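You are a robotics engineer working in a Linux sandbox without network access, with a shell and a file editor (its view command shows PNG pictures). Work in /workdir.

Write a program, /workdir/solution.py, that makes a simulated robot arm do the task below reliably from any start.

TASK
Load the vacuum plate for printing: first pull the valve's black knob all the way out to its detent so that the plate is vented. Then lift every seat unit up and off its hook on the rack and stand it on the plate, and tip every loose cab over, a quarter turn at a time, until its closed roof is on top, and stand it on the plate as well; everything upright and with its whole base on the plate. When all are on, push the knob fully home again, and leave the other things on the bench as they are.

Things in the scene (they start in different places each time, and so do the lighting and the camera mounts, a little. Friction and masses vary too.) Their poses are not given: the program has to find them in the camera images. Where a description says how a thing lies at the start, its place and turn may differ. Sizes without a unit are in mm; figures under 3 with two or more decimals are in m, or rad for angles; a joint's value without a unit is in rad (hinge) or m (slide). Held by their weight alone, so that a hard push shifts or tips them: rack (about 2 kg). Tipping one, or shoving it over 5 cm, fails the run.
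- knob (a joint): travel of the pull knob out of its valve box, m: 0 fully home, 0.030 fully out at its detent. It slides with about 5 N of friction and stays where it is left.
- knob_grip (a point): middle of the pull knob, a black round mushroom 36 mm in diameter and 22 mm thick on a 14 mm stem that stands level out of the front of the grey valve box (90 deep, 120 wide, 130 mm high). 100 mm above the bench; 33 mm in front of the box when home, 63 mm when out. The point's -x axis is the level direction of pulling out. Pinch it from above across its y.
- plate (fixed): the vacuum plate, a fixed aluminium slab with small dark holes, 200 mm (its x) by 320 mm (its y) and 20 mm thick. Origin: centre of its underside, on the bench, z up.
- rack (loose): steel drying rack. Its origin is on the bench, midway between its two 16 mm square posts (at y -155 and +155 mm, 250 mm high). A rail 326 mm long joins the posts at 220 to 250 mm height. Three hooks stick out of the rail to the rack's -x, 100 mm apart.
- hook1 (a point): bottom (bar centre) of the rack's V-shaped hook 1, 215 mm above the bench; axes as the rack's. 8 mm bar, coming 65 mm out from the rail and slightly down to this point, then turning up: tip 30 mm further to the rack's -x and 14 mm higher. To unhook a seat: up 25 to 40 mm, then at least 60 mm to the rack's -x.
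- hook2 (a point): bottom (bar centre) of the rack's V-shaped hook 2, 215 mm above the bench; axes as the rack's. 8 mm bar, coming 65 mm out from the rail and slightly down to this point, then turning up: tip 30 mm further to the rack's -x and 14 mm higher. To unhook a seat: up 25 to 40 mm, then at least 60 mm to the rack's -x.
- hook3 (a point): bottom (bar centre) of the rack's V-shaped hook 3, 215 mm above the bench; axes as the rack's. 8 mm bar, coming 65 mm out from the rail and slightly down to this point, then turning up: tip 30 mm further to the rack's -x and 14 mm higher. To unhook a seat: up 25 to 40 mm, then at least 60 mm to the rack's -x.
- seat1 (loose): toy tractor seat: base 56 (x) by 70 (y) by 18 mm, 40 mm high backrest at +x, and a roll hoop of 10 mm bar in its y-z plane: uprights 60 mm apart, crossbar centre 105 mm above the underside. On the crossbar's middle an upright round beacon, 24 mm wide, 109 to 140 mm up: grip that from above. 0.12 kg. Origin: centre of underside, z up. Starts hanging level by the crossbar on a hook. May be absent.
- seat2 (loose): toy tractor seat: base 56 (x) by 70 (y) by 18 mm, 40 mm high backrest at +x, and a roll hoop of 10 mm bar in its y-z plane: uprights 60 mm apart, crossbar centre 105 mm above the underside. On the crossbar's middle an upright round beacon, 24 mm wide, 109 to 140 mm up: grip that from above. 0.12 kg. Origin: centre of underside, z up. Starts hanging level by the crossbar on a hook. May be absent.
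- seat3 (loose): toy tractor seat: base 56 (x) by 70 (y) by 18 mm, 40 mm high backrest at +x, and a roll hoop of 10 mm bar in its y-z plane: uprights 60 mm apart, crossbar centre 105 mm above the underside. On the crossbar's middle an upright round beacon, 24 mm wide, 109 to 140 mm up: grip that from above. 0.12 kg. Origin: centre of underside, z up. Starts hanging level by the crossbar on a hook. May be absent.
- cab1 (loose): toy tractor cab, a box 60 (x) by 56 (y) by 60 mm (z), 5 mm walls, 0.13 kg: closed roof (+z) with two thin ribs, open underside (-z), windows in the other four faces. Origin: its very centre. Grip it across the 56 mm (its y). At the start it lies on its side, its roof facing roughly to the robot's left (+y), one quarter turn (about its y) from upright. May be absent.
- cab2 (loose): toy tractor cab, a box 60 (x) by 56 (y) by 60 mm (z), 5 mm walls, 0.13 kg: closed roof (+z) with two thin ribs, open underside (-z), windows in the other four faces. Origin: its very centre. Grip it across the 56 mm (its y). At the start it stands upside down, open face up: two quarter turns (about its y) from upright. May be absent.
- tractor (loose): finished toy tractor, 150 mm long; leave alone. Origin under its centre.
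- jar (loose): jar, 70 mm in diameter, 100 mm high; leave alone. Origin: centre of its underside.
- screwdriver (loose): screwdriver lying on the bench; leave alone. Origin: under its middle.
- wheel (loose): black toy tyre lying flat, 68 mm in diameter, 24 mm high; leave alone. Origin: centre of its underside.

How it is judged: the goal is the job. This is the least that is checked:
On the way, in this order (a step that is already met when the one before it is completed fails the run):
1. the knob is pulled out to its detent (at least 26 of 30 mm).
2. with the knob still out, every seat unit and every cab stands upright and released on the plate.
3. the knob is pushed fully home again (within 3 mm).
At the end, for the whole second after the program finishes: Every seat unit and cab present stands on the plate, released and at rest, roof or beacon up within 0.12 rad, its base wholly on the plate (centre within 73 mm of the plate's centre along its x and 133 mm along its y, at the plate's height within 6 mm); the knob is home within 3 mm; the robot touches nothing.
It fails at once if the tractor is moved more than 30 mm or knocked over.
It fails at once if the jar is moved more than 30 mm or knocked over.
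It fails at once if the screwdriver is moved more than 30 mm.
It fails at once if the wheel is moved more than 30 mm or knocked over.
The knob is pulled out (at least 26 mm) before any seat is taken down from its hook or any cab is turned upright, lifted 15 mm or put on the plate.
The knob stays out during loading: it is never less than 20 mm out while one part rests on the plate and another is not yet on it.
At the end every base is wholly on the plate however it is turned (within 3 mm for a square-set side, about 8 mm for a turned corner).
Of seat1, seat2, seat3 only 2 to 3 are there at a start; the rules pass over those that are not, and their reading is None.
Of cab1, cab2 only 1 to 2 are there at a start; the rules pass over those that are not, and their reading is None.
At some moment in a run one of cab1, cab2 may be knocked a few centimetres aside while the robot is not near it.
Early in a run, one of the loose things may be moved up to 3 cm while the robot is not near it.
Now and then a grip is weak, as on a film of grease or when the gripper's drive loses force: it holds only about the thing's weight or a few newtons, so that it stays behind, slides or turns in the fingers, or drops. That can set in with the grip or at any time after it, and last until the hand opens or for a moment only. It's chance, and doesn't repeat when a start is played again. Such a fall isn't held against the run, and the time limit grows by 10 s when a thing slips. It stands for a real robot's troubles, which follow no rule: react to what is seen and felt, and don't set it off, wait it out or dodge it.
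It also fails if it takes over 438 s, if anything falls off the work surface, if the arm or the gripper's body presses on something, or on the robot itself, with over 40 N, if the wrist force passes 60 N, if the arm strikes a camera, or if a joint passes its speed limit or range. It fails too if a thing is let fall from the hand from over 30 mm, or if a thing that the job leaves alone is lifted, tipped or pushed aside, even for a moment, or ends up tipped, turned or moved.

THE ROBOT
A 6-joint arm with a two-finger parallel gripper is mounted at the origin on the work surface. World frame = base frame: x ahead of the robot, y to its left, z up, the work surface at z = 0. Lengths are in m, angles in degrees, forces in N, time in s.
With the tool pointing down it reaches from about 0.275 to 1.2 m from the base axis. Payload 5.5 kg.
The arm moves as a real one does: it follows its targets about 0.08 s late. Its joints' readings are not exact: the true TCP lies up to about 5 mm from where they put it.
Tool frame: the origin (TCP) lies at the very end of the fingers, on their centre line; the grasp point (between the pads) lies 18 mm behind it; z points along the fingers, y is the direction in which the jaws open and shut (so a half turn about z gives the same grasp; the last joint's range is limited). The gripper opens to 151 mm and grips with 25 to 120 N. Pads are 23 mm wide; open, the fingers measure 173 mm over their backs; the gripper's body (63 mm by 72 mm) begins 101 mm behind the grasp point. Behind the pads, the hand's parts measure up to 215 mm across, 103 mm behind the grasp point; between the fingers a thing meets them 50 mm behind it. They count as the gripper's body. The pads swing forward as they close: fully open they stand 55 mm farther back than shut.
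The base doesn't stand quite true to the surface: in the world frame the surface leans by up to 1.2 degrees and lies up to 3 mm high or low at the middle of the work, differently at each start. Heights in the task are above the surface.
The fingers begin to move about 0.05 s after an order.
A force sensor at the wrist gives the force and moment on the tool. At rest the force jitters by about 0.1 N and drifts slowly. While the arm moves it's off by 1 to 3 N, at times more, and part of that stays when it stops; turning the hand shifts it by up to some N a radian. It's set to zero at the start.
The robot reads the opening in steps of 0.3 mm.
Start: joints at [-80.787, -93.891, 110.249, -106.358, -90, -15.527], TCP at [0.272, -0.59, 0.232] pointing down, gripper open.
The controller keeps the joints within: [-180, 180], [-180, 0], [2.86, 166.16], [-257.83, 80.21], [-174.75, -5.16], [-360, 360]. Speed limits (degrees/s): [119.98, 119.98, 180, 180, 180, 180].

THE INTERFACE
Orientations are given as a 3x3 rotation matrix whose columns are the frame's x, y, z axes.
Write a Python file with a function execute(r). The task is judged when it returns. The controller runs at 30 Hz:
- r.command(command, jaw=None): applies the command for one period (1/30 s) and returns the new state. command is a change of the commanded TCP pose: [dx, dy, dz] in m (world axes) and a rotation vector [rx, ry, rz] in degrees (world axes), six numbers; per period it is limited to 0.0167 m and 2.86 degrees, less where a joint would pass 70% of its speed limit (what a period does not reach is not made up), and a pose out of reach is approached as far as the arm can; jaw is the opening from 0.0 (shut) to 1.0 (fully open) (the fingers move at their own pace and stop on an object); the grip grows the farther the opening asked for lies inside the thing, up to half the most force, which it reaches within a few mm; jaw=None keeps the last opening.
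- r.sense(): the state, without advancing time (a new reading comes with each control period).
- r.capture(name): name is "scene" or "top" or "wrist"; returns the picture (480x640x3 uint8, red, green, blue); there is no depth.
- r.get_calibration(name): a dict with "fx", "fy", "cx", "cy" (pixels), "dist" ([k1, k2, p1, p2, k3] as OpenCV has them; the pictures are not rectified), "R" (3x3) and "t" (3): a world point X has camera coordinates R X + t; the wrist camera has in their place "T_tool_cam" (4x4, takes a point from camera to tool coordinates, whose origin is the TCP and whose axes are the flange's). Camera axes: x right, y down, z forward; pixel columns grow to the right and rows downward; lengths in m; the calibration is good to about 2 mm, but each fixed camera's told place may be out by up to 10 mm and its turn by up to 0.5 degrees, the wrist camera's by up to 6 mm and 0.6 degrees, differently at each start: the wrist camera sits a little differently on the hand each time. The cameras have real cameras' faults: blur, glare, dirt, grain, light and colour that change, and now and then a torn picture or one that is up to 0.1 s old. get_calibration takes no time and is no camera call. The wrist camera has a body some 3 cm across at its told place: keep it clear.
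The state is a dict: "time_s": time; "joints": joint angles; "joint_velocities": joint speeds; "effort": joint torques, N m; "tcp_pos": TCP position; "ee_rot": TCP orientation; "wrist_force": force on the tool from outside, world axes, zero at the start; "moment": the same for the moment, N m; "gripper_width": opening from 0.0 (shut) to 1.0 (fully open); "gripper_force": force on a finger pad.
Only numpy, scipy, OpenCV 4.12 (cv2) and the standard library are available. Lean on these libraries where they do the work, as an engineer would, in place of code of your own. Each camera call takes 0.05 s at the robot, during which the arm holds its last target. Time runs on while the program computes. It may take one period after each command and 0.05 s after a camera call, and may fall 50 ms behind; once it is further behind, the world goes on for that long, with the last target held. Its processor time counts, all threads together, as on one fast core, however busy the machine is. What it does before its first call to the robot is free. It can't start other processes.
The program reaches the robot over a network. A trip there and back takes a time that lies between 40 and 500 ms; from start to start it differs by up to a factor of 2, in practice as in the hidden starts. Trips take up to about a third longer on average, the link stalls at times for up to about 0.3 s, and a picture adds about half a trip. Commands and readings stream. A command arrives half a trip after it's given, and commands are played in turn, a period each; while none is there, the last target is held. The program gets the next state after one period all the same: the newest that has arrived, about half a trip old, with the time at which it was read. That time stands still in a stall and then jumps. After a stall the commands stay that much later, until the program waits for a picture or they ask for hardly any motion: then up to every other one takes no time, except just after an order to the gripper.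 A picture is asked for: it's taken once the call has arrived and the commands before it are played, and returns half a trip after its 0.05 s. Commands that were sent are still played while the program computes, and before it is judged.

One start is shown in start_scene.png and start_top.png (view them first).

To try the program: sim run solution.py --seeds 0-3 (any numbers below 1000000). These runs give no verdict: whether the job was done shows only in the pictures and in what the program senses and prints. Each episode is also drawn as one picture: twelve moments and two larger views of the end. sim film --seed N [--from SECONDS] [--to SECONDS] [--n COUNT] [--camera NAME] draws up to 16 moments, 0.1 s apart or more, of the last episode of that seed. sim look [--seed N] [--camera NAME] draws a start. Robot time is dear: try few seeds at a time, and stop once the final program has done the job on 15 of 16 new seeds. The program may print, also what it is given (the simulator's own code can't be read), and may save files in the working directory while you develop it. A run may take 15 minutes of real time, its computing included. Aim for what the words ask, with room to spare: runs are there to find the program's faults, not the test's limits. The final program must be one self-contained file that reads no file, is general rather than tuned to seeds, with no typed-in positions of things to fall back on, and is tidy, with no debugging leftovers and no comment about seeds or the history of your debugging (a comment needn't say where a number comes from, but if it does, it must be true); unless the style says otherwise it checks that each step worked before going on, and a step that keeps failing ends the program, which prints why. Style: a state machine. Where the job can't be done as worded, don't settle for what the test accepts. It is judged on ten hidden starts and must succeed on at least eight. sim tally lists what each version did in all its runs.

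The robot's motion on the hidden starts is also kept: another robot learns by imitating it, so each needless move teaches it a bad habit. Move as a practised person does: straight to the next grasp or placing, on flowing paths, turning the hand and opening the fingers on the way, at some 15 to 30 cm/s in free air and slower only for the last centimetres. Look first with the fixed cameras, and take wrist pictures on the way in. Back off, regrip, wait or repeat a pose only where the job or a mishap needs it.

View /workdir/start_scene.png

View /workdir/start_top.png

```bash
cd /workdir; ls -la; sim --help; sim run --help; sim look --help; sim film --help; nproc; python3 -V; python3 -c "import scipy, numpy; print(scipy.__version__, numpy.__version__)"; pip list 2>/dev/null
```

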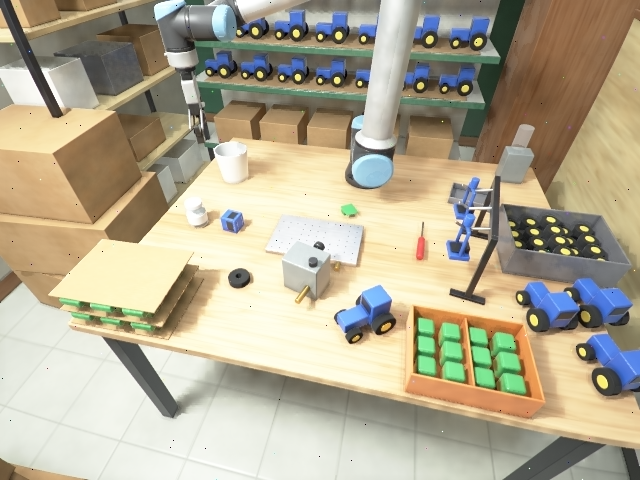

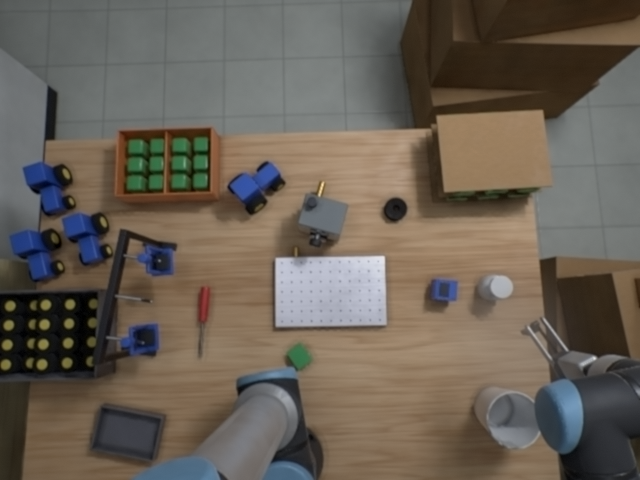

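```text
total 708
drwxr-xr-x  3 agent agent   4096 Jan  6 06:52 .
drwxr-xr-x 23 root  root    4096 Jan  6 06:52 ..
drwxr-xr-x  2 agent agent   4096 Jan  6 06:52 pics
-rw-r--r--  1 agent agent 396749 Jan  1  1970 start_scene.png
-rw-r--r--  1 agent agent 313130 Jan  1  1970 start_top.png
usage: sim [-h] {run,look,film,tally} ...

positional arguments:
  {run,look,film,tally}

options:
  -h, --help            show this help message and exit
usage: sim run [-h] [--seeds SEEDS] [--film] program

positional arguments:
  program

options:
  -h, --help     show this help message and exit
  --seeds SEEDS
  --film
usage: sim look [-h] [--seed SEED] [--camera CAMERA]

options:
  -h, --help       show this help message and exit
  --seed SEED
  --camera CAMERA
usage: sim film [-h] [--seed SEED] [--from START] [--to STOP] [--n N]
                [--camera CAMERA]

options:
  -h, --help       show this help message and exit
  --seed SEED
  --from START
  --to STOP
  --n N
  --camera CAMERA
4
Python 3.13.15
1.16.1 2.3.5
```

```bash
cd /workdir; mkdir -p d; cat > cap.py <<'E'
import numpy as np, cv2, pickle, time, os
def execute(r):
    s=r.sense(); print(s)
    out={}
    for n in ("scene","top","wrist"):
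        c=r.get_calibration(n); print(n,c)
        ims=[]
        for k in range(2):
            ims.append(r.capture(n)); print(r.sense()['time_s'])
        out[n]=(c,ims)
    out['s']=s
    k=0
    while os.path.exists(f'/workdir/d/s{k}.pkl'): k+=1
    pickle.dump(out,open(f'/workdir/d/s{k}.pkl','wb'))
    print('saved',k)
E
time sim run cap.py --seeds 0-1; ls d pics
```

```text
seed 0: ran (3.46 s)
  peaks (forces smoothed over 0.04 s; joint_speed as a share of its limit): {'wrist_N': 0.04, 'joint_speed': 0.0}
  printed:
    {'time_s': 0.0, 'joints': array([ -80.78711877,  -93.89061769,  110.24866557, -106.35815034,
            -90.00013626,  -15.52732772]), 'joint_velocities': array([ 0.04727159, -0.03437331, -0.1249497 , -0.01876345, -0.08918768,
           -0.00136357]), 'effort': array([-4.17018283e-01, -3.95908225e+01, -4.74288322e+01, -4.58067852e+00,
            7.76003168e-03,  1.41635663e-03]), 'tcp_pos': array([ 0.27202608, -0.59035687,  0.23200965]), 'ee_rot': array([[ 4.18504542e-01, -9.08214704e-01, -2.06119926e-06],
           [-9.08214704e-01, -4.18504542e-01, -2.14585035e-06],
           [ 1.08627159e-06,  2.77005959e-06, -1.00000000e+00]]), 'wrist_force': array([0., 0., 0.]), 'moment': array([-3.32794513e-05, -4.68252512e-04,  2.83250814e-04]), 'gripper_force': 0.0, 'gripper_width': 0.9995888594164458}
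    scene {'fx': 339.01, 'fy': 338.09, 'cx': 316.53, 'cy': 232.51, 'dist': array([ 0.057, -0.05 ,  0.   ,  0.   ,  0.   ]), 'R': array([[-0.22913651,  0.9731729 ,  0.02075967],
           [ 0.67492073,  0.1742078 , -0.71703114],
           [-0.70141177, -0.15028688, -0.69673193]]), 't': array([ 0.2346912 , -0.26360943,  1.53633905])}
    0.25
    0.6167
    top {'fx': 439.7733333333333, 'fy': 439.7733333333333, 'cx': 319.5, 'cy': 239.5, 'dist': array([-0.05,  0.06,  0.  ,  0.  ,  0.  ]), 'R': array([[-0.01017032, -0.99990308, -0.00950729],
           [-0.99036937,  0.01138531, -0.13798145],
           [ 0.13807632,  0.00801241, -0.99038918]]), 't': array([-0.11893027,  0.60418924,  1.20693554])}
    0.9833
    1.3417
    wrist {'fx': 487.08666666666664, 'fy': 487.08666666666664, 'cx': 324.47333333333336, 'cy': 232.35333333333332, 'dist': array([0., 0., 0., 0., 0.]), 'T_tool_cam': array([[-4.12996368e-04, -9.52553654e-01, -3.04370443e-01,
             8.07769407e-02],
           [ 9.99999890e-01, -3.26053605e-04, -3.36474096e-04,
            -2.07340482e-02],
           [ 2.21268549e-04, -3.04370548e-01,  9.52553684e-01,
            -2.21193884e-01],
           [ 0.00000000e+00,  0.00000000e+00,  0.00000000e+00,
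             1.00000000e+00]])}
    1.7
    2.0583
    saved 1
seed 1: ran (3.55 s)
  peaks (forces smoothed over 0.04 s; joint_speed as a share of its limit): {'wrist_N': 0.04, 'joint_speed': 0.0}
  printed:
    {'time_s': 0.0, 'joints': array([ -80.78703299,  -93.8905418 ,  110.24854451, -106.35821484,
            -90.00011288,  -15.52711031]), 'joint_velocities': array([-0.02911398,  0.00178144, -0.06105952, -0.02604481,  0.12559355,
            0.09153347]), 'effort': array([ 6.34911072e-01, -4.03797117e+01, -4.72765169e+01, -4.55074616e+00,
            6.83443505e-02,  3.46524795e-03]), 'tcp_pos': array([ 0.2720274 , -0.59035812,  0.23201036]), 'ee_rot': array([[ 4.18502456e-01, -9.08215665e-01, -1.35189062e-06],
           [-9.08215665e-01, -4.18502456e-01, -3.97012806e-06],
           [ 3.03996295e-06,  2.88931658e-06, -1.00000000e+00]]), 'wrist_force': array([0., 0., 0.]), 'moment': array([0.00542731, 0.003618  , 0.00204507]), 'gripper_force': 0.0, 'gripper_width': 0.9995888594164458}
    scene {'fx': 339.01, 'fy': 338.09, 'cx': 316.53, 'cy': 232.51, 'dist': array([ 0.057, -0.05 ,  0.   ,  0.   ,  0.   ]), 'R': array([[-0.19243034,  0.98124844,  0.01104841],
           [ 0.65728307,  0.13724205, -0.74104223],
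           [-0.72866284, -0.13533708, -0.67136752]]), 't': array([ 0.20825505, -0.27186376,  1.52111064])}
    0.2833
    0.6667
    top {'fx': 439.7733333333333, 'fy': 439.7733333333333, 'cx': 319.5, 'cy': 239.5, 'dist': array([-0.05,  0.06,  0.  ,  0.  ,  0.  ]), 'R': array([[-0.01993244, -0.99978944, -0.00487599],
           [-0.99115036,  0.02039991, -0.13116711],
           [ 0.13123896,  0.00221836, -0.99134828]]), 't': array([-0.09285295,  0.59737477,  1.22814374])}
    1.025
    1.3917
    wrist {'fx': 487.08666666666664, 'fy': 487.08666666666664, 'cx': 324.47333333333336, 'cy': 232.35333333333332, 'dist': array([0., 0., 0., 0., 0.]), 'T_tool_cam': array([[-4.12996368e-04, -9.52553654e-01, -3.04370443e-01,
             8.07778750e-02],
           [ 9.99999890e-01, -3.26053605e-04, -3.36474096e-04,
            -2.07464647e-02],
           [ 2.21268549e-04, -3.04370548e-01,  9.52553684e-01,
            -2.21187918e-01],
           [ 0.00000000e+00,  0.00000000e+00,  0.00000000e+00,
             1.00000000e+00]])}
    1.775
    2.1417
    saved 0
2 run
d:
s0.pkl
s1.pkl

pics:

real	0m9.939s
user	0m0.034s
sys	0m0.013s
```

```bash
cd /workdir; sed -i 's/print(s)//; s/; print(n,c)//; s/; print(r.sense().*$//; s/s=r.sense(); /s=r.sense()/' cap.py; sim run cap.py --seeds 2-11 | grep -v peaks | tr '\n' ' '; ls pics d; cat > m.py <<'E'
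import pickle,cv2,numpy as np
D=[pickle.load(open(f'd/s{k}.pkl','rb')) for k in range(12)]
for n in ('top','scene'):
  for h in range(2):
    ims=[d[n][1][0][:,:,::-1] for d in D[6*h:6*h+6]]
    cv2.imwrite(f'd/m_{n}{h}.png',np.vstack([np.hstack(ims[:3]),np.hstack(ims[3:])]))
cv2.imwrite('d/w.png',np.hstack([d['wrist'][1][0][:,:,::-1] for d in D[:2]]))
for d in D: print([(-d[n][0]['R'].T@d[n][0]['t']).round(3) for n in ('top','scene')])
E
python3 m.py
```

View /workdir/d/m_top0.png

View /workdir/d/m_top1.png

View /workdir/d/m_scene0.png

View /workdir/d/w.png

```text
seed 2: ran (3.47 s)   printed:     saved 4 seed 3: ran (3.6 s)   printed:     saved 2 seed 4: ran (3.89 s)   printed:     saved 5 seed 5: ran (3.45 s)   printed:     saved 3 seed 6: ran (3.48 s)   printed:     saved 7 seed 7: ran (3.18 s)   printed:     saved 6 seed 8: ran (4.53 s)   printed:     saved 9 seed 9: ran (4.18 s)   printed:     saved 8 seed 10: ran (3.75 s)   printed:     saved 10 seed 11: ran (3.72 s)   printed:     saved 11 10 run d:
s0.pkl
s1.pkl
s10.pkl
s11.pkl
s2.pkl
s3.pkl
s4.pkl
s5.pkl
s6.pkl
s7.pkl
s8.pkl
s9.pkl

pics:
[array([ 0.429, -0.108,  1.295]), array([1.327, 0.039, 0.817])]
[array([ 0.431, -0.135,  1.278]), array([1.309, 0.048, 0.877])]
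[array([ 0.409, -0.118,  1.297]), array([1.31 , 0.048, 0.869])]
[array([ 0.42 , -0.121,  1.283]), array([1.318, 0.034, 0.858])]
[array([ 0.418, -0.112,  1.302]), array([1.324, 0.056, 0.859])]
[array([ 0.425, -0.118,  1.299]), array([1.335, 0.08 , 0.852])]
[array([ 0.391, -0.141,  1.277]), array([1.294, 0.031, 0.841])]
[array([ 0.463, -0.128,  1.293]), array([1.324, 0.053, 0.857])]
[array([ 0.44 , -0.1  ,  1.301]), array([1.325, 0.073, 0.831])]
[array([ 0.451, -0.102,  1.293]), array([1.35 , 0.061, 0.824])]
[array([ 0.465, -0.132,  1.307]), array([1.324, 0.06 , 0.848])]
[array([ 0.404, -0.11 ,  1.301]), array([1.296, 0.081, 0.856])]
```

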